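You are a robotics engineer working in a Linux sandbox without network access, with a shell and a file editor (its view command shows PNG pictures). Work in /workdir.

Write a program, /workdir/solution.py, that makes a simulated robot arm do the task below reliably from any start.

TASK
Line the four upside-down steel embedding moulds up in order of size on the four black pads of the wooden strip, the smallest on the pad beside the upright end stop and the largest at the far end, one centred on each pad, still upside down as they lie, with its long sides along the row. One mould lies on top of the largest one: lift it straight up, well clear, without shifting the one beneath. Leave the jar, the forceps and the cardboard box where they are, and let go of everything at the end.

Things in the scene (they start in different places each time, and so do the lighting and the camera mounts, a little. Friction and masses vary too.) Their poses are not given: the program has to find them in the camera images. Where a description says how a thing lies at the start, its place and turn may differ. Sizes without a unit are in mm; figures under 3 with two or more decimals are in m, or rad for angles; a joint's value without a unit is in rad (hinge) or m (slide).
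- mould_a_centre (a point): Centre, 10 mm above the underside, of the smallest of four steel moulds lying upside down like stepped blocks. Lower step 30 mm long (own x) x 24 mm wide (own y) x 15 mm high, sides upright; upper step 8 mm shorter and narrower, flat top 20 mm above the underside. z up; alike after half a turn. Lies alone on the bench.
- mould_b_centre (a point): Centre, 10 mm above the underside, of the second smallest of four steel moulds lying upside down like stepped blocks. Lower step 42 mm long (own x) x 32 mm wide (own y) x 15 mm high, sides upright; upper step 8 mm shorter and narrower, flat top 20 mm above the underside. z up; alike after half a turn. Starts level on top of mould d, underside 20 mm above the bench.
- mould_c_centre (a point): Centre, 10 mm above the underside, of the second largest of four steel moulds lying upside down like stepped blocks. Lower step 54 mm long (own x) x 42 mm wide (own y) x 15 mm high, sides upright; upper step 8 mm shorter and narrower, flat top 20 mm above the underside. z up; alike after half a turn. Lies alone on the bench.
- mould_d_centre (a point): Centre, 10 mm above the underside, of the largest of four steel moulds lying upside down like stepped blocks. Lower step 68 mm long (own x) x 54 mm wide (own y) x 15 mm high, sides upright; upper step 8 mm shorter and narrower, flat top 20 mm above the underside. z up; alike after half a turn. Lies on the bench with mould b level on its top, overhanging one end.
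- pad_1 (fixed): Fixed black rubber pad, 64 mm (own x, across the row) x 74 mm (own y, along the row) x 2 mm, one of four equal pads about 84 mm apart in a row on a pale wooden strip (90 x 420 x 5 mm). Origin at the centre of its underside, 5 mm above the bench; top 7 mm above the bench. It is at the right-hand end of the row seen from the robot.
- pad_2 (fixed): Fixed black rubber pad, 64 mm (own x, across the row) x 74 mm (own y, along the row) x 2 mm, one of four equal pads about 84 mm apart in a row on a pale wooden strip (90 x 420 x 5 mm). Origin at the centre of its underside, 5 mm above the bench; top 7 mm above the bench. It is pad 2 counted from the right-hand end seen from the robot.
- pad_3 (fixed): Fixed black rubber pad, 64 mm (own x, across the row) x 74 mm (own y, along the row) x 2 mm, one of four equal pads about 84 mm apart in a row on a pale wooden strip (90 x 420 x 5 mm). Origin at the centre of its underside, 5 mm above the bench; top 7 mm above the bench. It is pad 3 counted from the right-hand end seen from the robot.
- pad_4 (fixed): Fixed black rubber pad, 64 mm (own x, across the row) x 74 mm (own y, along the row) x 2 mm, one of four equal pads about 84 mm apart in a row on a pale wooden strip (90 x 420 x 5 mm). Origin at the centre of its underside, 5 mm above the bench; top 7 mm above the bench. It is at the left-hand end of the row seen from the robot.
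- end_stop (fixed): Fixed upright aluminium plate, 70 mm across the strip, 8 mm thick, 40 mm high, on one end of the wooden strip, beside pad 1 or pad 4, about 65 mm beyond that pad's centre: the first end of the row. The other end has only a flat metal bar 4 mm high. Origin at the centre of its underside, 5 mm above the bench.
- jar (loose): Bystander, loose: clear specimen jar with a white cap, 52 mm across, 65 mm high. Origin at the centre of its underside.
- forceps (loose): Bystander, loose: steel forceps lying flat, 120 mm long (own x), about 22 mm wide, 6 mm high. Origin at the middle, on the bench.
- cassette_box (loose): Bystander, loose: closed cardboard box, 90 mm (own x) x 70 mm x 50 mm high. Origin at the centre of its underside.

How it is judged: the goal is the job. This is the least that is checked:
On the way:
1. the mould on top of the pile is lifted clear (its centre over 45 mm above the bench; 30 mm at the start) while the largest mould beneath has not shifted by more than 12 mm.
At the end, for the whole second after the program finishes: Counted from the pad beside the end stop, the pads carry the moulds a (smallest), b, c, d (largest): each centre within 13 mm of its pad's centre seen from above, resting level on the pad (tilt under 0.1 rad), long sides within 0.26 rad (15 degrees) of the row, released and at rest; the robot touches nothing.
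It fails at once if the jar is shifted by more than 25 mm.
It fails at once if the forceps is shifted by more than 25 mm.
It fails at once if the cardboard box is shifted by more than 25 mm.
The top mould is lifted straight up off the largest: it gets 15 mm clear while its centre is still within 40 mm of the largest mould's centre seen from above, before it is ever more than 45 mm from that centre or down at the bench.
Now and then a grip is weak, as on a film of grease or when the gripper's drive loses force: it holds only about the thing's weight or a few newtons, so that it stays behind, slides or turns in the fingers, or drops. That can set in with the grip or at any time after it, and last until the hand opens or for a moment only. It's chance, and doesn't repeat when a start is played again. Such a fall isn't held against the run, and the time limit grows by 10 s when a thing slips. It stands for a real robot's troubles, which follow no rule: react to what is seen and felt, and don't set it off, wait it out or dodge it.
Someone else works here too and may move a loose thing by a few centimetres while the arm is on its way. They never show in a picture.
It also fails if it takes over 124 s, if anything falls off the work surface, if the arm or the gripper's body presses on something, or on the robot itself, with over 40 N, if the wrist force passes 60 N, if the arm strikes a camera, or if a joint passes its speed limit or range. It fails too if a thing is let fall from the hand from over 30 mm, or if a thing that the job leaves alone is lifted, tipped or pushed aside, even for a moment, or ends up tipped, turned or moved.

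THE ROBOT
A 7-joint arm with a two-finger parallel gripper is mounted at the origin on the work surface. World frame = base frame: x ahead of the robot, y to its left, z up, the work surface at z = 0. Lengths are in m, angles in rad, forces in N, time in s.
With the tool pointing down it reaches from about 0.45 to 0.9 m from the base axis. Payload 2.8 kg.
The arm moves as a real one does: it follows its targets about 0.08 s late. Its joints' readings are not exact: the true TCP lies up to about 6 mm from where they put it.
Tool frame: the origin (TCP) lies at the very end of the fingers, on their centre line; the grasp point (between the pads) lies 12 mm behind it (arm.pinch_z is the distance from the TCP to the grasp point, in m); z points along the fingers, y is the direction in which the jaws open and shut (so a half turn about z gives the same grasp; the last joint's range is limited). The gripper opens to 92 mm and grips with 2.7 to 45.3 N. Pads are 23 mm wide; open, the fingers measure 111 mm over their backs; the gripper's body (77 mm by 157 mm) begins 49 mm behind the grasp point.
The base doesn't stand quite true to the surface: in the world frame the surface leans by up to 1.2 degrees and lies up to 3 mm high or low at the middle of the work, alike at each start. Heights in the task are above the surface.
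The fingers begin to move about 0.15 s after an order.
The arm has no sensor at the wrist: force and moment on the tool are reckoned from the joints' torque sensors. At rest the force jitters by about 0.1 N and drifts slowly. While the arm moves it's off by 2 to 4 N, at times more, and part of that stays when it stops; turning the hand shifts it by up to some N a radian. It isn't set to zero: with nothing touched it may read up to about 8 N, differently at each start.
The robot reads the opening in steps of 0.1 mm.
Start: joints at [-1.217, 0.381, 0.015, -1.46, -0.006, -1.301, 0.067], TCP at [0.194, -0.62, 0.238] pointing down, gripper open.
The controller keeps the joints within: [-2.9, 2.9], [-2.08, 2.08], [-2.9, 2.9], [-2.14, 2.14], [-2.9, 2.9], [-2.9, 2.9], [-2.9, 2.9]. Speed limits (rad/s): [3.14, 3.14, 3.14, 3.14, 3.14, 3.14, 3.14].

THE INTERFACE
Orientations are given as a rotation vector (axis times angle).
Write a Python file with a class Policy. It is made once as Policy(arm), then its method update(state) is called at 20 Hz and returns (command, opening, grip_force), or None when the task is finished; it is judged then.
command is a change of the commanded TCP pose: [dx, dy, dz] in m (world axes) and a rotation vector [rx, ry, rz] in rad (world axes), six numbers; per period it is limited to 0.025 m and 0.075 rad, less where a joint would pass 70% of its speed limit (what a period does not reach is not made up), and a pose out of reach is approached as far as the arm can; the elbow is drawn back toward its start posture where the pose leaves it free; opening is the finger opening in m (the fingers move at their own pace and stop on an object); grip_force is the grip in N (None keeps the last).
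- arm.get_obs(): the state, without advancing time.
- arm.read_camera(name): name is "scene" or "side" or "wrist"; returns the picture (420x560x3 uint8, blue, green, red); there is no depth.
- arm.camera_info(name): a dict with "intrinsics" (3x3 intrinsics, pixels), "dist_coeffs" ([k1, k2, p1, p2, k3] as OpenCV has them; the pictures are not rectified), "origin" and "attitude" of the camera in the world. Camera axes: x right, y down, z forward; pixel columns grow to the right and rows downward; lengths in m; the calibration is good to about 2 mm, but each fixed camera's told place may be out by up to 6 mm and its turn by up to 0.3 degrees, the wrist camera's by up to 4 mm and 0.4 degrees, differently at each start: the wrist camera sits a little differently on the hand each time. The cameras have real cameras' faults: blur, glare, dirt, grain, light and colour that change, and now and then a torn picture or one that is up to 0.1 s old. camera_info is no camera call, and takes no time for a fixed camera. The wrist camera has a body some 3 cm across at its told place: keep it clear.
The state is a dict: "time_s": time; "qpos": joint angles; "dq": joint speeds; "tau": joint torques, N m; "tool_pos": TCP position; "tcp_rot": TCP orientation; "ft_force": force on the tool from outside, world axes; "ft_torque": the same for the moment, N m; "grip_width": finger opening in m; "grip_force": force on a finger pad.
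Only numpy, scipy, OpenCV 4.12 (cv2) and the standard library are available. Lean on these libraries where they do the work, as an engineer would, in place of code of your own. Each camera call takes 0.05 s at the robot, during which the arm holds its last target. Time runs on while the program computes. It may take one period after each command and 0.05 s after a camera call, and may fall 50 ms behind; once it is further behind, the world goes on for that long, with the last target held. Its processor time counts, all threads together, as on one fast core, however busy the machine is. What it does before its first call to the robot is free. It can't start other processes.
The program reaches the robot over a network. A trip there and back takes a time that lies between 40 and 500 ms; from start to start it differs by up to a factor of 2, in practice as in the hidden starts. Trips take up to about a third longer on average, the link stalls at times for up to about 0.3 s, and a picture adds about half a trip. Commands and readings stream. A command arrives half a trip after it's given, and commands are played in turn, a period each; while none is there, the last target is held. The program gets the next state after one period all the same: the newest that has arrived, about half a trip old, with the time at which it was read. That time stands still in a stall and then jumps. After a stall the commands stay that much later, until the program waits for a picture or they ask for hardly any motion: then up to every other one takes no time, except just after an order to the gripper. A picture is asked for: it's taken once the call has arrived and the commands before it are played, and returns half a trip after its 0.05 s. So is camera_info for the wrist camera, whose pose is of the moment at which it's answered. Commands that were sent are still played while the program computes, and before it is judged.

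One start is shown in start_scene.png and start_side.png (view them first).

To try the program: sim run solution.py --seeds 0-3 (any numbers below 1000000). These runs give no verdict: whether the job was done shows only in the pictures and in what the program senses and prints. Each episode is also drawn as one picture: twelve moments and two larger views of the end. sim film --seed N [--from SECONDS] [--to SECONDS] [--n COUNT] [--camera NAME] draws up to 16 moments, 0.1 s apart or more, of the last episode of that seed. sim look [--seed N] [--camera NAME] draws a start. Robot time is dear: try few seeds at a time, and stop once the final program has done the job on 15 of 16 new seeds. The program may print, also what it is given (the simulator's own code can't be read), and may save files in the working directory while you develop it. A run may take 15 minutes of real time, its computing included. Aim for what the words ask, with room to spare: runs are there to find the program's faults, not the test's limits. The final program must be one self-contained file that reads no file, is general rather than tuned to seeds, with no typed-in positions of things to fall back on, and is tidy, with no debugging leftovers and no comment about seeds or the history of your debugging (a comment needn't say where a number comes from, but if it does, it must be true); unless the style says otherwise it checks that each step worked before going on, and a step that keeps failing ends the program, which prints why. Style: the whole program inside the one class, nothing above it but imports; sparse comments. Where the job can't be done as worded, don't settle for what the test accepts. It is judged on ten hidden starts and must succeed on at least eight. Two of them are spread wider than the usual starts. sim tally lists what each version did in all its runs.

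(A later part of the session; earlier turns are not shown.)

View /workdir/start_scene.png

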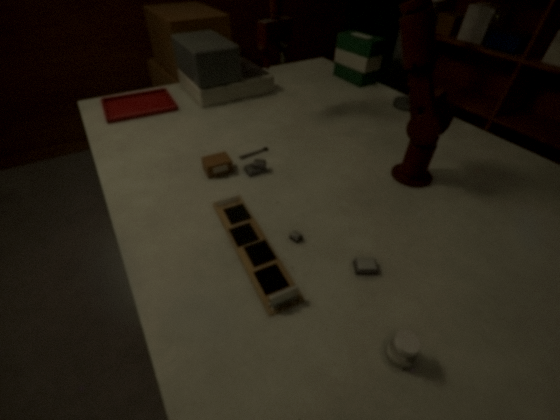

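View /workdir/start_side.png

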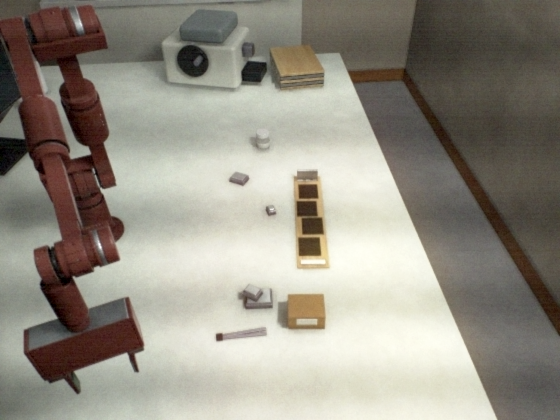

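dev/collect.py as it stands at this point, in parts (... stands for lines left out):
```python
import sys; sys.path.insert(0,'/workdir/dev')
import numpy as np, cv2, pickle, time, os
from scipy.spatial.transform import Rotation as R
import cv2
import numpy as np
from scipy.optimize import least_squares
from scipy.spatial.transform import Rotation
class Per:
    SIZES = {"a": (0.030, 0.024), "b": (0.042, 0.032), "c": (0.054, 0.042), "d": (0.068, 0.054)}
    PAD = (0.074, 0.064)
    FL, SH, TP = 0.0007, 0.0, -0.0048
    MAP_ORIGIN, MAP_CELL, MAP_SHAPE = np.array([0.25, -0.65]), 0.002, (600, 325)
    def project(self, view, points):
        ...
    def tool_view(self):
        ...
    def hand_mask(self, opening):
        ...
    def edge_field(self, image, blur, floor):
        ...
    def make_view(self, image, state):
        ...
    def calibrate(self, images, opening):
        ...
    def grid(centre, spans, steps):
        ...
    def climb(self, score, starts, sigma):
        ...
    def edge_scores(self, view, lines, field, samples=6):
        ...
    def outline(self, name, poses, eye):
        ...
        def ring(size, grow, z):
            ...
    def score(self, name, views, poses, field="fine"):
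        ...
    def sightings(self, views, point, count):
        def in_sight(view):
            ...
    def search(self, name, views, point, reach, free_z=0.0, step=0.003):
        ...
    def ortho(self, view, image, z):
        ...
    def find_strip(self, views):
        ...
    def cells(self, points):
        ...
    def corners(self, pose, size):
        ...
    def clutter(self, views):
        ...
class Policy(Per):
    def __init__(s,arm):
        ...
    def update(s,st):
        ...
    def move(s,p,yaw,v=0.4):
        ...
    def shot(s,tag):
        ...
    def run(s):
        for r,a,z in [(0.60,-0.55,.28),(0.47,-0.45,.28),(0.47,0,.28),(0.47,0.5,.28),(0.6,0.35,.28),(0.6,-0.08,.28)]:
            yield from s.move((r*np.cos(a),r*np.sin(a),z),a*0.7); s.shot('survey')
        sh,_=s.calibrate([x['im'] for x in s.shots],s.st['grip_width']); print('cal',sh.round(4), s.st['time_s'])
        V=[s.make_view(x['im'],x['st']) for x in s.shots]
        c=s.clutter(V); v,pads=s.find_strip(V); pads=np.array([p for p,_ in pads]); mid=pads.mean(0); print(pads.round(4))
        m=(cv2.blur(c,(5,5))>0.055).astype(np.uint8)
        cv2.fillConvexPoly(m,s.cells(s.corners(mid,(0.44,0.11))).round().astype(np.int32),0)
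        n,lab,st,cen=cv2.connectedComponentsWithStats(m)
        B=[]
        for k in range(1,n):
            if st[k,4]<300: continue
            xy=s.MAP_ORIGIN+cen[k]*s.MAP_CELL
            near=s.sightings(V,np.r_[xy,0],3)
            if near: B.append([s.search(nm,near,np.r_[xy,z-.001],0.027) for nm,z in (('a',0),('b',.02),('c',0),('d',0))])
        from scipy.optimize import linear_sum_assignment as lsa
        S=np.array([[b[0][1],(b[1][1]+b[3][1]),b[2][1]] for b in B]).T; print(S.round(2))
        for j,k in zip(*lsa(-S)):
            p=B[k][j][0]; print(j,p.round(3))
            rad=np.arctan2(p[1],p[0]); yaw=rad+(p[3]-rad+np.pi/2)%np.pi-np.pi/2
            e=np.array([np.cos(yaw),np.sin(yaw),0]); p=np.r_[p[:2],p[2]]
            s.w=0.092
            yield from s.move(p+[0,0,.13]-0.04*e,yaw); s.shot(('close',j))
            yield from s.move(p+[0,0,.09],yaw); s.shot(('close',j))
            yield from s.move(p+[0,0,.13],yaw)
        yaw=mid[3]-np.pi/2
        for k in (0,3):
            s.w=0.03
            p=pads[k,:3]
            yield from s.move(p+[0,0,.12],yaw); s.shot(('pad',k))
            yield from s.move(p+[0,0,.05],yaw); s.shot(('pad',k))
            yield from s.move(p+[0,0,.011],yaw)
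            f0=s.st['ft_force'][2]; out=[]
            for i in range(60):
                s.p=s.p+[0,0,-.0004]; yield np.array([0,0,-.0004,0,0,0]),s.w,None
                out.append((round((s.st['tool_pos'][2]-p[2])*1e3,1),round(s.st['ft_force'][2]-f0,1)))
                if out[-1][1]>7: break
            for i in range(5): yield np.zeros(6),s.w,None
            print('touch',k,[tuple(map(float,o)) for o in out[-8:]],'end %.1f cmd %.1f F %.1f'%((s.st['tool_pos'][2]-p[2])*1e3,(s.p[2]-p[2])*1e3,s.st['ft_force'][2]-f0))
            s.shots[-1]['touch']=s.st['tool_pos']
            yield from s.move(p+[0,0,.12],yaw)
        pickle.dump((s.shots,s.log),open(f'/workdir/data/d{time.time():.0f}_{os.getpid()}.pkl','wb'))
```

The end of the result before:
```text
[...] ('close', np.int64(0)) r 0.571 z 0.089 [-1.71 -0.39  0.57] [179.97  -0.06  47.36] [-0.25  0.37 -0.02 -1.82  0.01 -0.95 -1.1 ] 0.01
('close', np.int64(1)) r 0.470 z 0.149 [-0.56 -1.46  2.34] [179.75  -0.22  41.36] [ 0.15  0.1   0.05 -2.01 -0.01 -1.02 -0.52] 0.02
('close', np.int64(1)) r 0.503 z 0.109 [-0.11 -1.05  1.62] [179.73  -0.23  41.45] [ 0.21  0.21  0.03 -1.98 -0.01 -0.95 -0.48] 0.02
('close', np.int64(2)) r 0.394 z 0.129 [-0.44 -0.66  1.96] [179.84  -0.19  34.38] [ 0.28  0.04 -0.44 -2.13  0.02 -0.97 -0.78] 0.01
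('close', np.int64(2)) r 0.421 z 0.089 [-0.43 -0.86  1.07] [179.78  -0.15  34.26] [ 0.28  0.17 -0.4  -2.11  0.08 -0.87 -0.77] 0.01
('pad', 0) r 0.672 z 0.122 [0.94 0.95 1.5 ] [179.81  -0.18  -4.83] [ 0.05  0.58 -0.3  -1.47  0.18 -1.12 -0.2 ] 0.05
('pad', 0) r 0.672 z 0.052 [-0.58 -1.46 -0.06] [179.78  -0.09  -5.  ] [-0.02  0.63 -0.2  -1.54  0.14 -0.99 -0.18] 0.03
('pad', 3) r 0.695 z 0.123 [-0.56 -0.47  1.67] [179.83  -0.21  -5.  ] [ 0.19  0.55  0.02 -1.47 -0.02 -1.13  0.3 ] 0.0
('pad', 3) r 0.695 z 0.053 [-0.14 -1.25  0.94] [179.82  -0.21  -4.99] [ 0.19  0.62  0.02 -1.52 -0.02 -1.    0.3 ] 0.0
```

```bash
cd /workdir; cat > solution.py <<'E'
import itertools

import cv2
import numpy as np
from scipy.spatial.transform import Rotation


class Policy:
    """Finds the moulds and pads with the wrist camera and lines the moulds up by size.

    A pose is (x, y, level, yaw); a level is a height above the bench.
    """

    SIZES = {"a": (0.030, 0.024), "b": (0.042, 0.032), "c": (0.054, 0.042), "d": (0.068, 0.054)}
    MOULD_HEIGHT = 0.020
    PAD_SIZE, PAD_PITCH, PAD_LEVEL = (0.074, 0.064), 0.084, 0.007
    STRIP_SIZE = (0.420, 0.090)
    STOP_OFFSET, STOP_LEVEL = 0.191, 0.045
    BYSTANDER_LEVEL = 0.070
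    SIDES = np.array([[(1, -1), (1, 1)], [(1, 1), (-1, 1)], [(-1, 1), (-1, -1)], [(-1, -1), (1, -1)]])

    # Viewpoints (radius, bearing) that cover the reachable bench in front of the robot.
    SURVEY = ((0.61, -0.55), (0.46, -0.45), (0.46, 0.02), (0.46, 0.52), (0.61, 0.38), (0.61, -0.08))
    MAP_ORIGIN, MAP_CELL, MAP_SHAPE = np.array([0.2, -0.65]), 0.002, (650, 360)

    PERIOD, TIME_LIMIT = 0.05, 124.0
    OPEN, FINGER_GAP, GRIP_FORCE = 0.092, 0.009, 25.0
    TRAVEL_LEVEL, GRIP_LEVEL, CARRY_MARGIN, MIN_RADIUS = 0.10, 0.0055, 0.018, 0.45
    GOOD_MATCH, MAX_TRIES = 0.42, 5

    def __init__(self, arm):
        self.arm = arm
        self.rng = np.random.default_rng(0)
        self.state = arm.get_obs()
        camera = arm.camera_info("wrist")
        self.trip = arm.get_obs()["time_s"] - self.state["time_s"]
        to_tool = Rotation.from_rotvec(self.state["tcp_rot"]).inv()
        self.K, self.distortion = np.array(camera["intrinsics"]), np.array(camera["dist_coeffs"])
        self.mount_pos = to_tool.apply(np.array(camera["origin"]) - self.state["tool_pos"])
        self.mount_rot = to_tool * Rotation.from_rotvec(camera["attitude"])
        self.fresh = True
        self.sync()
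        self.opening = self.OPEN
        self.plane, self.bench_samples = np.zeros(3), []
        self.moulds, self.pads, self.placed = {}, {}, set()
        self.stacked, self.slipped = True, False
        self.steps = self.run()

    def update(self, state):
        self.fresh = state["time_s"] > self.state["time_s"]
        self.state = state
        return next(self.steps, None)

    # ---- The job

    def run(self):
        try:
            yield from self.survey()
            tries = dict.fromkeys(self.SIZES, 0)
            while len(self.placed) < len(self.SIZES):
                # The lone moulds go first: touching down beside them gives the bench height for the pile.
                name = next(n for n in "cabd" if n not in self.placed)
                tries[name] += 1
                if tries[name] > self.MAX_TRIES:
                    raise RuntimeError(f"mould {name} is not on its pad after {self.MAX_TRIES} tries")
                if self.state["time_s"] > self.TIME_LIMIT + 10 * self.slipped - 11:
                    raise RuntimeError(f"no time is left for mould {name}")
                yield from self.transfer(name)
                if len(self.placed) == len(self.SIZES):
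                    yield from self.check_row()
            print("Done: all four moulds are on their pads.")
        except RuntimeError as error:
            print(f"Stopped: {error}.")
            yield from self.rise()

    def survey(self):
        shots = yield from self.sweep(0.28)
        self.calibrate_mount(shots)
        views = [self.make_view(*shot) for shot in shots]
        self.strip = self.find_strip(views)
        close = yield from self.view_strip()
        self.find_pads(views, close)
        self.find_moulds(views)

    def sweep(self, level):
        shots = []
        for radius, bearing in self.SURVEY:
            yield from self.travel(radius * self.heading(bearing), 0.7 * bearing, level)
            shots.append(self.shoot())
        return shots

    def view_strip(self):
        along = self.heading(self.strip[3])
        spots = [self.reachable(self.strip[:2] + s * 0.07 * along - 0.03 * self.heading(self.bearing(self.strip)))
                 for s in (-1, 1)]
        views = []
        for spot in sorted(spots, key=lambda p: np.linalg.norm(p - self.pos[:2])):
            yield from self.travel(spot, self.hand_yaw(self.strip[3] + np.pi / 2, spot), 0.13)
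            views.append(self.look())
        return views

    def transfer(self, name):
        yield from self.locate(name)
        grip = yield from self.pick(name)
        if grip is None or not (yield from self.carry(name, grip)):
            return
        yield from self.set_down(name, grip, self.pads[name])
        yield from self.rise(0.075)
        yield from self.settle()
        if self.refit(name, [self.look()], 0.03) and self.on_pad(name):
            self.placed.add(name)

    def check_row(self):
        views = yield from self.view_strip()
        for name in self.SIZES:
            if not (self.refit(name, self.sightings(views, self.pads[name]), 0.03) and self.on_pad(name, 0.009)):
                self.placed.discard(name)

    def on_pad(self, name, tolerance=0.007):
        error = self.moulds[name] - self.pads[name]
        good = np.linalg.norm(error[:2]) < tolerance and abs(self.half_turn(error[3])) < 0.15
        if not good:
            print(f"Mould {name} is not true on its pad.")
        return good

    def locate(self, name):
        """Looks at a mould from above, casting wider and wider if it is not where it was."""
        pose = self.moulds[name]
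        yaw = self.hand_yaw(pose[3] + self.plan_grip(name)["twist"], pose)
        self.opening = self.OPEN
        yield from self.travel(self.reachable(pose[:2] - 0.015 * self.heading(yaw)), yaw, self.TRAVEL_LEVEL)
        if self.refit(name, [self.look()], 0.05):
            return
        print(f"Searching for mould {name}.")
        for level, reach in ((0.12, 0.07), (0.22, 0.15)):
            views, yaw = [], self.bearing(pose)
            for side in (-1, 1):
                spot = pose[:2] - 0.03 * self.heading(yaw) + side * 0.05 * self.heading(yaw + np.pi / 2)
                yield from self.travel(self.reachable(spot), yaw, level)
                views.append(self.look())
            if self.refit(name, views, reach, anywhere=True):
                return
        shots = yield from self.sweep(0.22)
        self.find_moulds([self.make_view(*shot) for shot in shots])

    def pick(self, name):
        """Grips a mould and lifts it straight up. Returns the grip, or None if it has to be tried again."""
        grip = yield from self.line_up(name)
        if grip is None:
            return None
        pose = self.moulds[name]
        underside = self.bench(pose) + pose[2]
        yield from self.glide(pose, self.hand_yaw(pose[3] + grip["twist"], pose), pose[2] + 0.025, 0.08)
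        touch = yield from self.lower(underside + 0.008, underside + (-0.008 if grip["feel"] else 0.0065))
        if touch is not None and touch > underside + 0.011:
            print(f"The fingers met something above mould {name}.")
            return None
        if touch is not None:
            if grip["bare"]:
                self.add_bench_sample(pose, touch, 0.0007)
            height = np.clip(underside + 0.008, touch + 0.002, touch + self.GRIP_LEVEL)
            yield from self.glide_to_height(height, 0.04)
            underside = self.bench(pose) + pose[2]
            grip["level"] = height - (touch if grip["bare"] else underside)
        else:
            grip["level"] = self.state["tool_pos"][2] - underside

        yield from self.fingers(0.0)
        width = self.state["grip_width"]
        if name == "a" and abs(width - grip["length"]) < abs(width - grip["width"]):
            grip["width"], grip["length"] = grip["length"], grip["width"]
            grip["twist"] += np.pi / 2
        if abs(width - grip["width"]) > 0.004:
            print(f"The fingers closed to {width * 1000:.0f} mm, which does not fit mould {name}.")
            yield from self.fingers(grip["opening"])
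            return None
        grip["width"] = width

        grip["route"] = self.plan_route(name, grip)
        yield from self.glide(self.pos, self.yaw, grip["route"][0][2] + grip["level"], 0.10)
        yield from self.settle()
        if self.state["grip_width"] < width - 0.003:
            print(f"Mould {name} slipped as it was lifted.")
            self.slipped = True
            if self.holding(grip):
                yield from self.set_down(name, grip, pose)
            return None
        if name == "b":
            self.stacked = False
        return grip

    def line_up(self, name):
        """Brings the fingertips to just above a mould, until a last look agrees with where they are."""
        for _ in range(3):
            pose, grip = self.moulds[name], self.plan_grip(name)
            self.opening = grip["opening"]
            yaw = self.hand_yaw(pose[3] + grip["twist"], pose)
            yield from self.rise()
            if np.linalg.norm(pose[:2] - self.pos[:2]) > 0.02 or abs(yaw - self.yaw) > 0.2:
                yield from self.glide(pose, yaw, self.TRAVEL_LEVEL, 0.3)
            yield from self.glide(pose, yaw, pose[2] + max(0.033, grip["blocked"] + 0.01), 0.2)
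            yield from self.settle()
            if not self.refit(name, [self.look()], 0.04):
                break
            change = self.moulds[name] - pose
            if np.linalg.norm(change[:2]) < 0.007 and abs(self.half_turn(change[3])) < 0.2:
                return grip
        print(f"Mould {name} was not seen between the fingers.")
        return None

    def carry(self, name, grip):
        for pose in grip["route"][1:]:
            for command in self.glide(pose, pose[3], pose[2] + grip["level"], 0.22):
                if not self.holding(grip):
                    break
                yield command
        if self.holding(grip):
            yield from self.settle()
        if self.holding(grip):
            return True
        print(f"Mould {name} was dropped.")
        self.slipped = True
        self.moulds[name] = np.r_[self.state["tool_pos"][:2], 0, self.yaw - grip["twist"]]
        self.moulds[name][2] = self.lookup(self.relief(name, supports=True), self.moulds[name])
        return False

    def holding(self, grip):
        return self.state["grip_width"] > grip["width"] - 0.012

    def set_down(self, name, grip, pose):
        sagged = self.state["grip_width"] < grip["width"] - 0.003
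        rest = self.bench(pose) + pose[2] + grip["level"]
        yield from self.glide(pose, self.yaw, self.pos[2] - self.bench(pose), 0.05)
        touch = yield from self.lower(rest + (0.018 if sagged else 0.006), rest - 0.007)
        if touch is not None and not sagged and abs(touch - rest) < 0.004:
            self.add_bench_sample(pose, touch - grip["level"] - pose[2], 0.0012)
        if touch is not None:
            yield from self.glide_to_height(touch, 0.04)
        yield from self.fingers(grip["opening"])
        self.moulds[name] = pose.copy()

    # ---- Planning

    def relief(self, without, supports=False):
        """Map of how high things stand: all obstacles with a margin, or only what a mould can rest on."""
        levels = np.zeros(self.MAP_SHAPE, np.float32)
        things = [(self.strip, self.STRIP_SIZE, self.PAD_LEVEL)]
        things += [(pose, self.SIZES[n], pose[2] + self.MOULD_HEIGHT) for n, pose in self.moulds.items() if n != without]
        if not supports:
            things.append((self.stop, (0.014, 0.074), self.STOP_LEVEL))
        for pose, size, level in sorted(things, key=lambda thing: thing[2]):
            self.paint(levels, pose, size, level)
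        if supports:
            return levels
        return cv2.dilate(np.maximum(levels, self.bystanders * np.float32(self.BYSTANDER_LEVEL)), np.ones((3, 3)))

    def plan_grip(self, name):
        """Across the width, unless the fingers or the hand have more room along the length."""
        pose, relief, options = self.moulds[name], self.relief(name), []
        for twist, (length, width) in ((0, self.SIZES[name]), (np.pi / 2, self.SIZES[name][::-1])):
            finger = self.grid((0, width / 2 + 0.01), (0.012, 0.008), (0.004, 0.004))
            fingers, body = np.r_[finger, -finger], self.grid((0, 0), (0.04, 0.08), (0.01, 0.01))
            here, there, hand = (self.lookup(relief, self.spread(p + (0, 0, 0, twist), points)) - p[2]
                                 for p, points in ((pose, fingers), (self.pads[name], fingers), (pose, body)))
            crowded = hand > 0.055
            cost = sum(np.maximum(h - 0.004, 0).mean() for h in (here, there)) + 0.004 * crowded.mean() + 0.0004 * twist
            options.append({"cost": cost, "twist": twist, "width": width, "length": length, "blocked": here.max(),
                            "opening": width + 2 * self.FINGER_GAP, "bare": pose[2] == 0 and here.max() == 0,
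                            "feel": pose[2] < 0.015 and not crowded.any()})
        return min(options, key=lambda option: option["cost"])

    def plan_route(self, name, grip):
        """Start, turning point and end of a low route that keeps off other things, so that a drop does little harm."""
        start, pad = self.pos[:2], self.pads[name]
        end_yaw = min(pad[3] + grip["twist"] + np.pi * np.arange(-3, 4),
                      key=lambda yaw: abs(yaw - self.yaw) + 10 * (abs(yaw - self.bearing(pad)) > 2.1))
        vias = self.grid((start + pad[:2]) / 2, (0.2, 0.2), (0.02, 0.02))
        radii = np.linalg.norm(vias, axis=1)
        vias = vias[(radii > self.MIN_RADIUS) & (radii < 0.85)]
        legs = np.linalg.norm([vias - start, vias - pad[:2]], axis=2)
        via_yaws = self.yaw + (end_yaw - self.yaw) * legs[0] / np.maximum(legs.sum(0), 1e-6)
        middles = np.c_[vias, np.zeros(len(vias)), via_yaws]
        ends = np.array([np.r_[start, 0, self.yaw], np.r_[pad[:2], 0, end_yaw]])
        t = np.linspace(0, 1, 25)[:, None]
        paths = ends[:, None, None] * (1 - t) + middles[:, None] * t
        half = np.array([grip["length"] / 2 + 0.003, grip["width"] / 2 + 0.011])
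        under = self.lookup(self.relief(name), self.spread(paths, self.grid((0, 0), half, half / 3)))
        peaks = np.maximum(under.max((2, 3)), self.PAD_LEVEL)
        exposure = (under.max(3).mean(2) * legs).sum(0)
        k = np.argmin(legs.sum(0) + 0.3 * abs(legs[0] - legs[1]) + 6 * peaks.max(0) + 100 * exposure)
        route = np.array([ends[0], middles[k], ends[1]])
        route[:, 2] = np.array([peaks[:, k].max(), peaks[:, k].max(), peaks[1, k]]) + self.CARRY_MARGIN
        if self.moulds[name][2] > 0.015:
            route[0, 2] = max(route[0, 2], self.moulds[name][2] + 0.035)
            route[1, 2] = route[0, 2]
        return route

    def bench(self, points):
        points = np.asarray(points)
        return self.plane[0] + self.plane[1] * points[..., 0] + self.plane[2] * points[..., 1]

    def add_bench_sample(self, point, height, sigma, by_sight=False):
        """Refits the bench plane; heights found by sight share an unknown offset from those found by touch."""
        self.bench_samples.append(np.array([1, point[0], point[1], by_sight, height]) / sigma)
        prior = np.eye(4, 5) / np.array([[0.02], [0.012], [0.012], [0.002]])
        rows = np.vstack([prior, self.bench_samples])
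        self.plane = np.linalg.lstsq(rows[:, :4], rows[:, 4], rcond=None)[0][:3]

    # ---- Motion

    def command(self, shift=(0.0, 0.0, 0.0), turn=0.0):
        self.pos, self.yaw = self.pos + shift, self.yaw + turn
        return np.r_[shift, 0, 0, turn], self.opening, self.GRIP_FORCE

    def sync(self):
        axis = Rotation.from_rotvec(self.state["tcp_rot"]).apply([1, 0, 0])
        self.pos = np.array(self.state["tool_pos"])
        self.yaw = self.bearing(self.pos) + (self.bearing(axis) - self.bearing(self.pos) + np.pi) % (2 * np.pi) - np.pi

    def glide(self, point, yaw, level, speed):
        shift, turn = np.r_[point[:2], self.bench(point) + level] - self.pos, yaw - self.yaw
        distance = np.linalg.norm(shift)
        duration = max(1.5 * distance / speed, np.sqrt(4 * distance), 1.2 * abs(turn), 0.6 * np.sqrt(abs(turn)))
        t = np.linspace(0, 1, int(duration / self.PERIOD) + 2)
        for share in np.diff(t * t * (3 - 2 * t)):
            yield self.command(shift * share, turn * share)

    def glide_to_height(self, height, speed):
        yield from self.glide(self.pos, self.yaw, height - self.bench(self.pos), speed)

    def rise(self, level=TRAVEL_LEVEL):
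        if self.pos[2] < self.bench(self.pos) + level - 0.01:
            yield from self.glide(self.pos, self.yaw, level, 0.25)

    def travel(self, point, yaw, level):
        yield from self.rise()
        yield from self.glide(point, yaw, level, 0.42)
        yield from self.settle()

    def wait_until_steady(self, key, tolerance, least):
        """Holds the pose for at least the given time and until a reading stops changing."""
        start, steady = self.state["time_s"], 0
        while steady < 2 or self.state["time_s"] < start + least + self.trip:
            before = self.state[key]
            yield self.command()
            if self.fresh:
                steady = steady + 1 if np.linalg.norm(self.state[key] - before) < tolerance else 0
            if self.state["time_s"] > start + 3:
                break

    def settle(self):
        yield from self.wait_until_steady("tool_pos", 0.0005, 0.1)
        self.sync()

    def fingers(self, opening):
        self.opening = opening
        yield from self.wait_until_steady("grip_width", 0.0004, 0.35)

    def lower(self, slow_from, floor):
        """Moves down until something pushes back. Returns the height of that touch, or None at the floor."""
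        free = self.state["ft_force"][2]
        for command in self.glide_to_height(min(slow_from, self.pos[2]), 0.05):
            yield command
            if self.state["ft_force"][2] > free + 10:
                break
        yield from self.wait_until_steady("tool_pos", 0.0006, 0.0)
        if self.state["ft_force"][2] > free + 10:
            return self.state["tool_pos"][2]
        self.sync()
        forces = [self.state["ft_force"][2]] * 5
        while self.pos[2] > floor + 1e-4:
            yield self.command((0, 0, -min(0.0007, self.pos[2] - floor) * self.fresh))
            forces.append(self.state["ft_force"][2])
            if forces[-1] > min(forces[-6] + 4.5, forces[0] + 7) or self.pos[2] <= floor + 1e-4:
                yield from self.wait_until_steady("tool_pos", 0.0004, 0.05)
                if self.state["ft_force"][2] > forces[0] + 4.5:
                    return self.state["tool_pos"][2] + 0.0004
        return None

    def reachable(self, point):
        return point * np.clip(np.linalg.norm(point), self.MIN_RADIUS - 0.01, 0.85) / np.linalg.norm(point)

    def hand_yaw(self, yaw, point):
        """The one of the two equal hand turns that is nearer to the present one, within the last joint's range."""
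        near = self.yaw + self.half_turn(yaw - self.yaw)
        return near if abs(near - self.bearing(point)) < 1.9 else self.bearing(point) + self.half_turn(yaw - self.bearing(point))

    # ---- Pictures

    def shoot(self):
        image = self.arm.read_camera("wrist")
        if self.distortion.any():
            image = cv2.undistort(image, self.K, self.distortion)
        return image, self.arm.get_obs()

    def look(self):
        return self.make_view(*self.shoot())

    def make_view(self, image, state):
        tool = Rotation.from_rotvec(state["tcp_rot"])
        mask = self.hand_mask(image.shape[:2], state["grip_width"])
        view = {"image": image, "shade": self.shade(image), "mask": mask,
                "origin": state["tool_pos"] + tool.apply(self.mount_pos), "axes": (tool * self.mount_rot).as_matrix()}
        view["coarse"] = self.edge_field(view["shade"], mask, 0.9, 0.025)
        view["fine"] = self.edge_field(view["shade"], mask, 0.6, 0.05)
        return view

    def tool_view(self):
        return {"origin": self.mount_pos, "axes": self.mount_rot.as_matrix()}

    def hand_mask(self, shape, opening):
        """1 where the picture shows the bench, 0 where the gripper is in the way."""
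        mask = np.ones(shape, np.float32)
        finger = [(x, y, z) for x in (-0.012, 0.012) for y, z in ((0, 0), (0.007, 0), (0, -0.07), (0.012, -0.07))]
        slider = list(itertools.product((-0.013, 0.013), (0, 0.04), (-0.06, -0.09)))
        for part, side in itertools.product((finger, slider), (-1, 1)):
            pixels = self.project(self.tool_view(), (np.array(part) + (0, opening / 2, 0)) * (1, side, 1))
            cv2.fillConvexPoly(mask, cv2.convexHull(pixels.round().astype(np.int32)), 0)
        mask[int(self.project(self.tool_view(), np.array([0.02, 0, -0.078]))[1]):] = 0
        return cv2.erode(mask, np.ones((5, 5)), borderValue=0)

    def calibrate_mount(self, shots):
        """Corrects the camera's place on the hand by where the fingertips appear."""
        shade = self.shade(np.median([image for image, _ in shots], axis=0).astype(np.uint8))
        view = dict(self.tool_view(), fine=self.edge_field(shade, np.ones_like(shade), 1.0, 0.3))
        tip = np.array([[(0.009, 0, 0), (-0.009, 0, 0)], [(0.011, 0.005, 0), (0.011, 0.002, 0)],
                        [(-0.011, 0, -0.002), (-0.011, 0, -0.02)]]) + (0, shots[-1][1]["grip_width"] / 2 + 0.0009, 0)
        lines = np.r_[tip, tip[:, ::-1] * (1, -1, 1)]
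        shift, match = self.climb(lambda shifts: self.edge_scores(view, lines - shifts[:, None, None])[0].mean(1),
                                  self.grid(np.zeros(3), [0.006] * 3, [0.001] * 3), [0.001] * 3)
        if match > 0.15:
            self.mount_pos = self.mount_pos + shift

    def project(self, view, points):
        q = (points - view["origin"].astype(np.float32)) @ (view["axes"] @ self.K.T).astype(np.float32)
        return q[..., :2] / q[..., 2:]

    def sample(self, view, image, points):
        return cv2.remap(image, self.project(view, points)[None].astype(np.float32), None, cv2.INTER_LINEAR)[0]

    def sightings(self, views, pose, count=3):
        """The nearest views that show a place."""
        patch = self.grid(pose[:3], (0.02, 0.02, 0), (0.01, 0.01, 1))
        showing = [view for view in views if self.sample(view, view["mask"], patch).mean() > 0.7]
        return sorted(showing, key=lambda view: np.linalg.norm(view["origin"] - pose[:3]))[:count]

    def mosaic(self, views, images, level):
        """The mean of the images, laid on a horizontal plane."""
        total, count = np.zeros((2, *self.MAP_SHAPE), np.float32)
        for view, image in zip(views, images):
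            to_camera = np.c_[np.eye(3, 2) * self.MAP_CELL, np.r_[self.MAP_ORIGIN, level] - view["origin"]]
            mask = cv2.erode(view["mask"], np.ones((9, 9)))
            flat = cv2.warpPerspective(cv2.merge([image * mask, mask]), self.K @ view["axes"].T @ to_camera,
                                       self.MAP_SHAPE[::-1], flags=cv2.INTER_LINEAR | cv2.WARP_INVERSE_MAP)
            total, count = total + flat[..., 0], count + flat[..., 1]
        return total / np.maximum(count, 1)

    @staticmethod
    def shade(image):
        return np.log(cv2.cvtColor(image, cv2.COLOR_BGR2GRAY).astype(np.float32) + 15)

    @staticmethod
    def edge_field(shade, mask, blur, floor):
        """Gradient direction, fading out where the gradient is below the floor; the mask is the third channel."""
        smooth = cv2.GaussianBlur(shade, (0, 0), blur)
        gx, gy = cv2.Sobel(smooth, -1, 1, 0, scale=1 / 8), cv2.Sobel(smooth, -1, 0, 1, scale=1 / 8)
        weight = mask / np.sqrt(gx * gx + gy * gy + floor ** 2)
        return cv2.merge([gx * weight, gy * weight, mask])

    # ---- Matching shapes to edges

    def edge_scores(self, view, lines, field="fine", samples=6):
        """Per line: how clearly its right-hand side is the brighter (-1 to 1), and the share of it in sight."""
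        ends = self.project(view, lines.astype(np.float32))
        start, run = ends[..., 0, :], ends[..., 1, :] - ends[..., 0, :]
        mean = sum(cv2.remap(view[field], start + (k + 0.5) / samples * run, None, cv2.INTER_LINEAR)
                   for k in range(samples)) / samples
        return (mean[..., 1] * run[..., 0] - mean[..., 0] * run[..., 1]) / np.hypot(run[..., 0], run[..., 1]), mean[..., 2]

    def ring(self, size, grow, level):
        return np.concatenate([self.SIDES * (np.array(size) / 2 + grow), np.full((4, 2, 1), level)], -1).astype(np.float32)

    def place_lines(self, poses, lines):
        x, y, level, yaw = poses.astype(np.float32).T[:, :, None, None]
        c, s, base = np.cos(yaw), np.sin(yaw), level + self.bench(poses).astype(np.float32)[:, None, None]
        u, v, w = lines[..., 0], lines[..., 1], lines[..., 2]
        return np.stack([x + c * u - s * v, y + s * u + c * v, base + w], -1)

    def mould_lines(self, name, poses, eye):
        """Four lines of the outline, which is darker than the bench, and four of the top, which is brighter than its rim."""
        size, c, s = self.SIZES[name], np.cos(poses[:, 3]), np.sin(poses[:, 3])
        dx, dy, dz = (eye - poses[:, :3]).T
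        u, v = c * dx + s * dy, c * dy - s * dx
        foot_shows = (np.c_[u, v, -u, -v] - np.tile(size, 2) / 2) / dz[:, None] > -0.05
        outline = np.where(foot_shows[..., None, None], self.ring(size, 0.001, 0), self.ring(size, 0, 0.015))
        top = np.broadcast_to(self.ring(size, -0.0048, self.MOULD_HEIGHT)[:, ::-1], outline.shape)
        return self.place_lines(poses, np.concatenate([outline, top], 1))

    def mould_score(self, name, views, poses, field="fine"):
        results = [self.edge_scores(view, self.mould_lines(name, poses, view["origin"]), field) for view in views]
        total, seen = np.sum(results, 0)
        # Against the black pads the outline can be the brighter side.
        on_strip = abs(poses[:, 2] - self.PAD_LEVEL) < 0.004
        total[on_strip, :4] = abs(total[on_strip, :4])
        return total.sum(1) / np.maximum(seen.sum(1), 6.5 * max(1, 0.7 * len(views)))

    def pad_score(self, views, poses):
        lines = self.place_lines(poses, self.ring(self.PAD_SIZE, 0, 0))
        total, seen = np.sum([self.edge_scores(view, lines) for view in views], 0)
        return (total / np.maximum(seen, 0.7)).mean(1)

    def climb(self, score, starts, spread):
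        """The best of the starts, polished by a shrinking random search, and its score."""
        best = starts[np.argmax(score(starts))]
        for k in range(6):
            tries = np.vstack([best, best + self.rng.normal(size=(150, len(best))) * spread * 0.7 ** k])
            values = score(tries)
            best = best + (tries[np.argsort(values)[-4:]] - best).mean(0)
        return best, float(values.max())

    def search(self, name, views, centre, reach, supports=None):
        """Best pose of a mould near a place: at that place's level, or resting on the given supports."""
        poses = self.grid(np.r_[centre[:3], 0], (reach, reach, 0, np.pi / 2), (0.003, 0.003, 1, np.pi / 18))
        if supports is not None:
            poses[:, 2] = self.lookup(supports, poses)
        values = np.concatenate([self.mould_score(name, views, part, "coarse")
                                 for part in np.array_split(poses, len(poses) // 8000 + 1)])
        fits = []
        for _ in range(4):
            start = poses[np.argmax(values)]
            values[(abs(poses[:, :2] - start[:2]).max(1) < 0.005) & (abs(np.sin(poses[:, 3] - start[3])) < 0.3)] = -1
            fits.append(self.climb(lambda p: self.mould_score(name, views, p), start[None], (0.0015, 0.0015, 0, 0.06)))
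        return max(fits, key=lambda fit: fit[1])

    def refit(self, name, views, reach, anywhere=False):
        """Updates a mould's pose from new views and says whether it was seen."""
        if not views:
            return False
        on_pile = name == "b" and self.stacked
        if on_pile:
            self.refit("d", views, min(reach, 0.07))
        free = anywhere or not self.stacked or name != "b"
        pose, match = self.search(name, views, self.moulds[name], reach, self.relief(name, supports=True) if free and not (name == "d" and self.stacked) else None)
        if match > self.GOOD_MATCH:
            self.moulds[name] = pose
        return match > self.GOOD_MATCH

    # ---- Finding things

    def find_strip(self, views):
        """The strip is where a dark bar of the four pads' size stands out most from its border."""
        plan = self.mosaic(views, [v["shade"] - np.median(v["shade"][v["mask"] > 0]) for v in views], self.PAD_LEVEL)
        plan, cell = cv2.resize(plan, None, fx=0.5, fy=0.5, interpolation=cv2.INTER_AREA), 2 * self.MAP_CELL
        u, v = np.meshgrid(*[np.arange(-50, 51) * cell] * 2)
        found = []
        for yaw in np.arange(0, np.pi, 0.04):
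            along, across = abs(u * np.cos(yaw) + v * np.sin(yaw)), abs(v * np.cos(yaw) - u * np.sin(yaw))
            inner = (along < 0.163) & (across < 0.032)
            border = (along < 0.185) & (across < 0.05) & ~inner
            response = cv2.filter2D(plan, -1, border / border.sum() - inner / inner.sum(), borderType=cv2.BORDER_CONSTANT)
            _, contrast, _, at = cv2.minMaxLoc(response)
            found.append((contrast, yaw, at))
        contrast, yaw, at = max(found)
        if contrast < 0.15:
            raise RuntimeError("the strip was not found")
        return np.r_[self.MAP_ORIGIN + (np.array(at) + 0.25) * cell, self.PAD_LEVEL, yaw]

    def find_pads(self, views, close):
        pads = []
        for k in np.arange(4) - 1.5:
            guess = self.strip + np.r_[k * self.PAD_PITCH * self.heading(self.strip[3]), 0, 0]
            near = self.sightings(close + views, guess, 2)
            starts = self.grid(guess, (0.018, 0.018, 0.008, 0), (0.0015, 0.0015, 0.004, 1))
            pad, match = self.climb(lambda p: self.pad_score(near, p), starts, (0.0012, 0.0012, 0.002, 0.03))
            if match < 0.5:
                raise RuntimeError("a pad was not found")
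            pads.append(pad)
        for pad in pads:
            self.add_bench_sample(pad, pad[2] - self.PAD_LEVEL, 0.002, by_sight=True)
        pads = np.array(pads)
        pads[:, 2:] = self.PAD_LEVEL, np.median(pads[:, 3])
        self.strip = pads.mean(0)
        side = max((-1, 1), key=lambda s: self.stop_evidence(views, close, s))
        self.stop = self.strip + np.r_[side * self.STOP_OFFSET * self.heading(self.strip[3]), 0, 0]
        self.pads = dict(zip("abcd", pads[::-side]))

    def stop_evidence(self, views, close, side):
        """An upright plate shows top edges at its own height and hides the end of the wood behind it."""
        end = np.r_[self.strip[:2] + side * self.STOP_OFFSET * self.heading(self.strip[3]), 0, self.strip[3] + (side < 0) * np.pi]
        lines = self.place_lines(self.grid(end, (0.009, 0.009, 0, 0), (0.001, 0.001, 1, 1)),
                                 self.ring((0.008, 0.07), 0, self.STOP_LEVEL)[::2])
        results = np.array([self.edge_scores(view, lines, samples=10) for view in self.sightings(close + views, end, 6)])
        if not len(results):
            raise RuntimeError("an end of the strip was not seen")
        top = (abs(results[:, 0]).sum(0) / np.maximum(results[:, 1].sum(0), 1)).mean(1).max()
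        patch = self.spread(end, self.grid((0.019, 0), (0.016, 0.025), (0.002, 0.005)))
        wood_ends = []
        for view in self.sightings(close, end):
            blue, _, red = np.log(self.sample(view, view["image"], np.c_[patch, self.bench(patch) + 0.005]) + 15.0).T
            warmth = (red - blue).reshape(17, -1).mean(1)
            wood_ends.append((warmth[:-4] - warmth[4:]).max())
        return top - (np.mean(wood_ends) if wood_ends else 0.2)

    def find_moulds(self, views):
        """Tries each mould still to be placed on every patch of clutter and keeps the best joint choice."""
        edges = [cv2.morphologyEx(cv2.GaussianBlur(view["shade"], (0, 0), 0.8), cv2.MORPH_GRADIENT, np.ones((3, 3)))
                 for view in views]
        clutter = self.mosaic(views, [cv2.blur(np.minimum(e, 0.25), (5, 5)) for e in edges], 0.012)
        clutter = np.maximum(clutter - np.median(clutter[clutter > 0]), 0)
        self.paint(clutter, self.strip, np.add(self.STRIP_SIZE, 0.02), 0)
        smooth = cv2.GaussianBlur(clutter, (0, 0), 8)
        rows, columns = np.nonzero((smooth == cv2.dilate(smooth, np.ones((21, 21)))) & (smooth > 0.012))
        spots = [np.r_[self.MAP_ORIGIN + self.MAP_CELL * np.array([columns[k], rows[k]]), 0]
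                 for k in np.argsort(-smooth[rows, columns])[:12]]
        names = [n for n in self.SIZES if n not in self.placed and not (n == "b" and self.stacked)]
        fits = {name: [] for name in names}
        for spot in spots:
            near = self.sightings(views, spot)
            for name in names if near else ():
                pose, match = self.search(name, near, spot, 0.024)
                poses = {name: pose}
                if name == "d" and self.stacked:
                    poses["b"], top_match = self.search("b", near, pose + (0, 0, self.MOULD_HEIGHT, 0), 0.024)
                    match += top_match
                fits[name].append((match, poses, pose[:2], self.SIZES[name][1] / 2))
        choices = [choice for choice in itertools.product(*fits.values())
                   if all(np.linalg.norm(p[2] - q[2]) > p[3] + q[3] for p, q in itertools.combinations(choice, 2))]
        if not choices:
            raise RuntimeError("the moulds were not all found")
        for _, poses, _, _ in max(choices, key=lambda choice: sum(fit[0] for fit in choice)):
            self.moulds.update(poses)
        self.bystanders = self.find_bystanders(clutter)

    def find_bystanders(self, clutter):
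        """Map of the clutter that neither the strip nor a mould explains."""
        rest = (cv2.blur(clutter, (5, 5)) > 0.04).astype(np.uint8)
        self.paint(rest, self.stop, (0.09, 0.14), 0)
        for name, pose in self.moulds.items():
            self.paint(rest, pose, np.add(self.SIZES[name], 0.04 + pose[2]), 0)
        bystanders = np.zeros_like(rest)
        for contour in cv2.findContours(rest, cv2.RETR_EXTERNAL, cv2.CHAIN_APPROX_SIMPLE)[0]:
            if cv2.contourArea(contour) * self.MAP_CELL ** 2 > 0.0008:
                cv2.fillConvexPoly(bystanders, cv2.convexHull(contour), 1)
        return bystanders

    # ---- Geometry

    def cells(self, points):
        return np.round((points[..., :2] - self.MAP_ORIGIN) / self.MAP_CELL).astype(np.int32)

    def lookup(self, levels, points):
        cells = np.clip(self.cells(points), 0, np.array(self.MAP_SHAPE[::-1]) - 1)
        return levels[cells[..., 1], cells[..., 0]]

    def paint(self, levels, pose, size, value):
        cv2.fillConvexPoly(levels, self.cells(self.spread(pose, self.SIDES[:, 0] * np.array(size) / 2)), float(value))

    @staticmethod
    def spread(poses, points):
        """World x, y of points given in the frames of the poses."""
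        c, s = np.cos(poses[..., 3:]), np.sin(poses[..., 3:])
        u, v = points.T
        return np.stack([poses[..., :1] + c * u - s * v, poses[..., 1:2] + s * u + c * v], -1)

    @staticmethod
    def grid(centre, spans, steps):
        axes = [c + np.arange(-round(s / d), round(s / d) + 1) * d for c, s, d in zip(centre, spans, steps)]
        return np.stack(np.meshgrid(*axes, indexing="ij"), -1).reshape(-1, len(axes))

    @staticmethod
    def heading(yaw):
        return np.array([np.cos(yaw), np.sin(yaw)])

    @staticmethod
    def bearing(point):
        return np.arctan2(point[1], point[0])

    @staticmethod
    def half_turn(angle):
        return (angle + np.pi / 2) % np.pi - np.pi / 2
E
python3 - <<'E'
s=open('/workdir/solution.py').read()
old=s[s.index('        on_pile = name == "b" and self.stacked'):s.index('        if match > self.GOOD_MATCH:')]
new='''        if name == "b" and self.stacked:
            self.refit("d", views, min(reach, 0.07))
        keeps_level = self.stacked and (name == "d" or name == "b" and not anywhere)
        supports = None if keeps_level else self.relief(name, supports=True)
        pose, match = self.search(name, views, self.moulds[name], reach, supports)
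'''
open('/workdir/solution.py','w').write(s.replace(old,new))
E
cat > dev/wrap.py <<'E'

import pickle, os, time
Base = Policy
class Policy(Base):
    def __init__(s, arm):
        s.shots=[]; s.log=[]; s.ev=[]; s.tag=f'{time.time():.0f}_{os.getpid()}'
        np.set_printoptions(precision=1,suppress=True,linewidth=200)
        super().__init__(arm); s.p('trip',s.trip)
    def p(s,*a):
        t='%5.1f '%s.state['time_s']+' '.join(('%.3g'%x if isinstance(x,(float,np.floating)) else str(x)) for x in a); s.ev.append(t); print(t)
    def f(s,p): return np.array(p)*[1e3,1e3,1e3,57.3]
    def update(s,st):
        r=super().update(st); s.log.append((st,s.pos.copy(),s.opening))
        if r is None:
            s.p('errors',{n:s.f(s.moulds[n]-s.pads[n])[:2] for n in s.moulds},[round(float(s.half_turn((s.moulds[n]-s.pads[n])[3]))*57.3,1) for n in s.moulds],'plane',s.plane*1e3)
            pickle.dump(dict(shots=s.shots,log=s.log,ev=s.ev,fits=getattr(s,'fits',[]),by=getattr(s,'bystanders',None),mount=(s.mount_pos,s.mount_rot,s.K),pads=s.pads,plane=s.plane),open(f'/workdir/data/r{s.tag}.pkl','wb'))
        return r
    def shoot(s):
        r=super().shoot(); s.shots.append(r); return r
    def stop_evidence(s,*a):
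        r=super().stop_evidence(*a); s.se=getattr(s,'se',[])+[round(float(r),2)]; return r
    def find_moulds(s,v):
        s.quiet=True; super().find_moulds(v); s.quiet=False; s.p('stop',s.se,'found',{n:s.f(p).round().astype(int).tolist() for n,p in s.moulds.items()})
    def search(s,name,views,c,reach,sup=None):
        r=super().search(name,views,c,reach,sup)
        if not s.quiet:
            s.fits=getattr(s,'fits',[])+[(len(s.shots),name,r,s.plane.copy())]; s.line=getattr(s,'line','')+' %s:%.2f(%.0f)'%(name,r[1],np.linalg.norm(r[0][:2]-c[:2])*1e3)
        return r
    def lower(s,a,b):
        r=yield from super().lower(a,b); s.line+=' touch[%s]'%(None if r is None else '%.1f'%((r-s.bench(s.pos))*1e3)); return r
    def fingers(s,o):
        yield from super().fingers(o)
        if o==0: s.line+=' w=%.1f'%(s.state['grip_width']*1e3)
    def plan_route(s,n,g):
        r=super().plan_route(n,g); s.line+=' tw=%d lv=%.1f carry=%s'%(g['twist']*57.3,g['level']*1e3,(r[:,2]*1e3).round()); return r
    def transfer(s,n):
        s.line=''; yield from super().transfer(n); s.p(n,s.line); s.line=''
    def check_row(s):
        yield from super().check_row(); s.p('row',s.line)
E
cat > dev/go.sh <<'E'
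cd /workdir; cat solution.py dev/wrap.py > dev/logged.py; sim run dev/logged.py --seeds $1
E
cat > dev/off.py <<'E'
import sys,glob,pickle,time; sys.path.insert(0,'.')
from solution import *
np.set_printoptions(precision=1,suppress=True,linewidth=170)
class Arm:
    def __init__(s,S): s.S=S
    def get_obs(s): return s.S['st']
    def camera_info(s,n): return s.S['info']
T=[]
for f in sorted(glob.glob('data/d*')):
    S,_=pickle.load(open(f,'rb')); P=Policy(Arm(S[0])); sh=[(s['im'],s['st']) for s in S]
    t=time.process_time()
    P.calibrate_mount(sh[:6]); V=[P.make_view(*s) for s in sh]
    P.strip=P.find_strip(V[:6]); P.find_pads(V[:6],[V[-4],V[-2]]); t1=time.process_time();P.find_moulds(V[:6])
    print(t1-t,time.process_time()-t1,[P.stop_evidence(V[:6],[V[-4],V[-2]],s) for s in (-1,1)],{n:p*[1e3,1e3,1e3,57.3] for n,p in P.moulds.items()})
    im=cv2.cvtColor((P.relief('')/0.07*200).astype(np.uint8),cv2.COLOR_GRAY2BGR)
    for n in 'cabd':
        g=P.plan_grip(n); P.pos=P.moulds[n][:3];P.yaw=P.bearing(P.pos);P.yaw=P.hand_yaw(P.moulds[n][3]+g['twist'],P.pos); t=time.process_time();r=P.plan_route(n,g); print(n,g,r[:,2]*1e3,time.process_time()-t)
        cv2.polylines(im,[P.cells(r)],False,(0,0,255)); P.moulds[n]=P.pads[n]
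    T.append(im)
cv2.imwrite('m.png',np.hstack(T))
E
python3 dev/off.py | sed 's/np.float..//g;s/array//g'
```

View /workdir/m.png

```text
0.521478399 1.7213836799999997 [(0.11798071082637118), (0.3672438437762394)] {'a': ([410.3, 229.1,   0. ,  47.7]), 'c': ([561.9,  99.6,   0. , -60.3]), 'd': ([ 480.8, -223.1,    0. ,  -79.1]), 'b': ([ 480.3, -208.7,   20. ,  -79. ])}
c {'cost': (0.0), 'twist': 0, 'width': 0.042, 'length': 0.054, 'blocked': (0.0), 'opening': 0.06, 'bare': np.True_, 'feel': True} [25. 25. 25.] 0.06624728000000024
a {'cost': (0.0), 'twist': 0, 'width': 0.024, 'length': 0.03, 'blocked': (0.0), 'opening': 0.041999999999999996, 'bare': np.True_, 'feel': True} [25. 25. 25.] 0.03086076999999987
b {'cost': (0.0), 'twist': 0, 'width': 0.032, 'length': 0.042, 'blocked': (-4.470348362317633e-10), 'opening': 0.05, 'bare': np.False_, 'feel': np.False_} [55. 55. 25.] 0.031197179999999936
d {'cost': (0.0), 'twist': 0, 'width': 0.054, 'length': 0.068, 'blocked': (0.0), 'opening': 0.072, 'bare': np.True_, 'feel': True} [25. 25. 25.] 0.032821410000000384
0.5227682900000001 1.7296215089999998 [(0.36985454847677157), (0.02878514717540598)] {'a': ([ 534.8, -124.1,    0. ,  -38.8]), 'c': ([462.2,  97.2,   0. ,  60.5]), 'd': ([573.1,  55.8,   0. ,   0.7]), 'b': ([587.3,  60.1,  20. ,  25.6])}
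c {'cost': (0.0), 'twist': 0, 'width': 0.042, 'length': 0.054, 'blocked': (0.0), 'opening': 0.06, 'bare': np.True_, 'feel': True} [25. 25. 25.] 0.028503210000000223
a {'cost': (0.0), 'twist': 0, 'width': 0.024, 'length': 0.03, 'blocked': (0.0), 'opening': 0.041999999999999996, 'bare': np.True_, 'feel': True} [25. 25. 25.] 0.0321007299999998
b {'cost': (0.0), 'twist': 0, 'width': 0.032, 'length': 0.042, 'blocked': (-4.470348362317633e-10), 'opening': 0.05, 'bare': np.False_, 'feel': np.False_} [55. 55. 38.] 0.04705376999999977
d {'cost': (0.0), 'twist': 0, 'width': 0.054, 'length': 0.068, 'blocked': (0.0), 'opening': 0.072, 'bare': np.True_, 'feel': True} [25. 25. 25.] 0.046384480000000394
0.4157162200000002 2.2321995799999996 [(0.38361690334242027), (0.02424144108923104)] {'a': ([ 539.8, -188.8,    0. ,   46.8]), 'c': ([414. , -84. ,   0. ,  34.4]), 'd': ([484.8,  67.4,   0. ,  24.7]), 'b': ([498.6,  77.5,  20. ,  43. ])}
c {'cost': (0.0), 'twist': 0, 'width': 0.042, 'length': 0.054, 'blocked': (0.0), 'opening': 0.06, 'bare': np.True_, 'feel': True} [25. 25. 25.] 0.029774439999998847
a {'cost': (0.0), 'twist': 0, 'width': 0.024, 'length': 0.03, 'blocked': (0.0), 'opening': 0.041999999999999996, 'bare': np.True_, 'feel': True} [25. 25. 25.] 0.03210000900000054
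b {'cost': (0.0), 'twist': 0, 'width': 0.032, 'length': 0.042, 'blocked': (-4.470348362317633e-10), 'opening': 0.05, 'bare': np.False_, 'feel': np.False_} [55. 55. 25.] 0.03176833000000023
d {'cost': (0.0), 'twist': 0, 'width': 0.054, 'length': 0.068, 'blocked': (0.0), 'opening': 0.072, 'bare': np.True_, 'feel': True} [25. 25. 25.] 0.031193599999999932
0.41232904000000126 1.8445392299999988 [(0.1430202279750743), (0.474890625002385)] {'a': ([447.1,  63.6,   0. , -80.5]), 'c': ([530.6,  13.4,   0. , -92.8]), 'd': ([ 563.5, -240.9,    0. ,   43.5]), 'b': ([ 550.5, -250.9,   20. ,   24.5])}
c {'cost': (0.0), 'twist': 0, 'width': 0.042, 'length': 0.054, 'blocked': (0.0), 'opening': 0.06, 'bare': np.True_, 'feel': True} [25. 25. 25.] 0.027876270000000147
a {'cost': (0.0), 'twist': 0, 'width': 0.024, 'length': 0.03, 'blocked': (0.0), 'opening': 0.041999999999999996, 'bare': np.True_, 'feel': True} [25. 25. 25.] 0.030349879999999274
b {'cost': (0.0), 'twist': 0, 'width': 0.032, 'length': 0.042, 'blocked': (-4.470348362317633e-10), 'opening': 0.05, 'bare': np.False_, 'feel': np.False_} [55. 55. 25.] 0.039619840000000295
d {'cost': (0.0), 'twist': 0, 'width': 0.054, 'length': 0.068, 'blocked': (0.0), 'opening': 0.072, 'bare': np.True_, 'feel': True} [25. 25. 25.] 0.03455045000000112
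```

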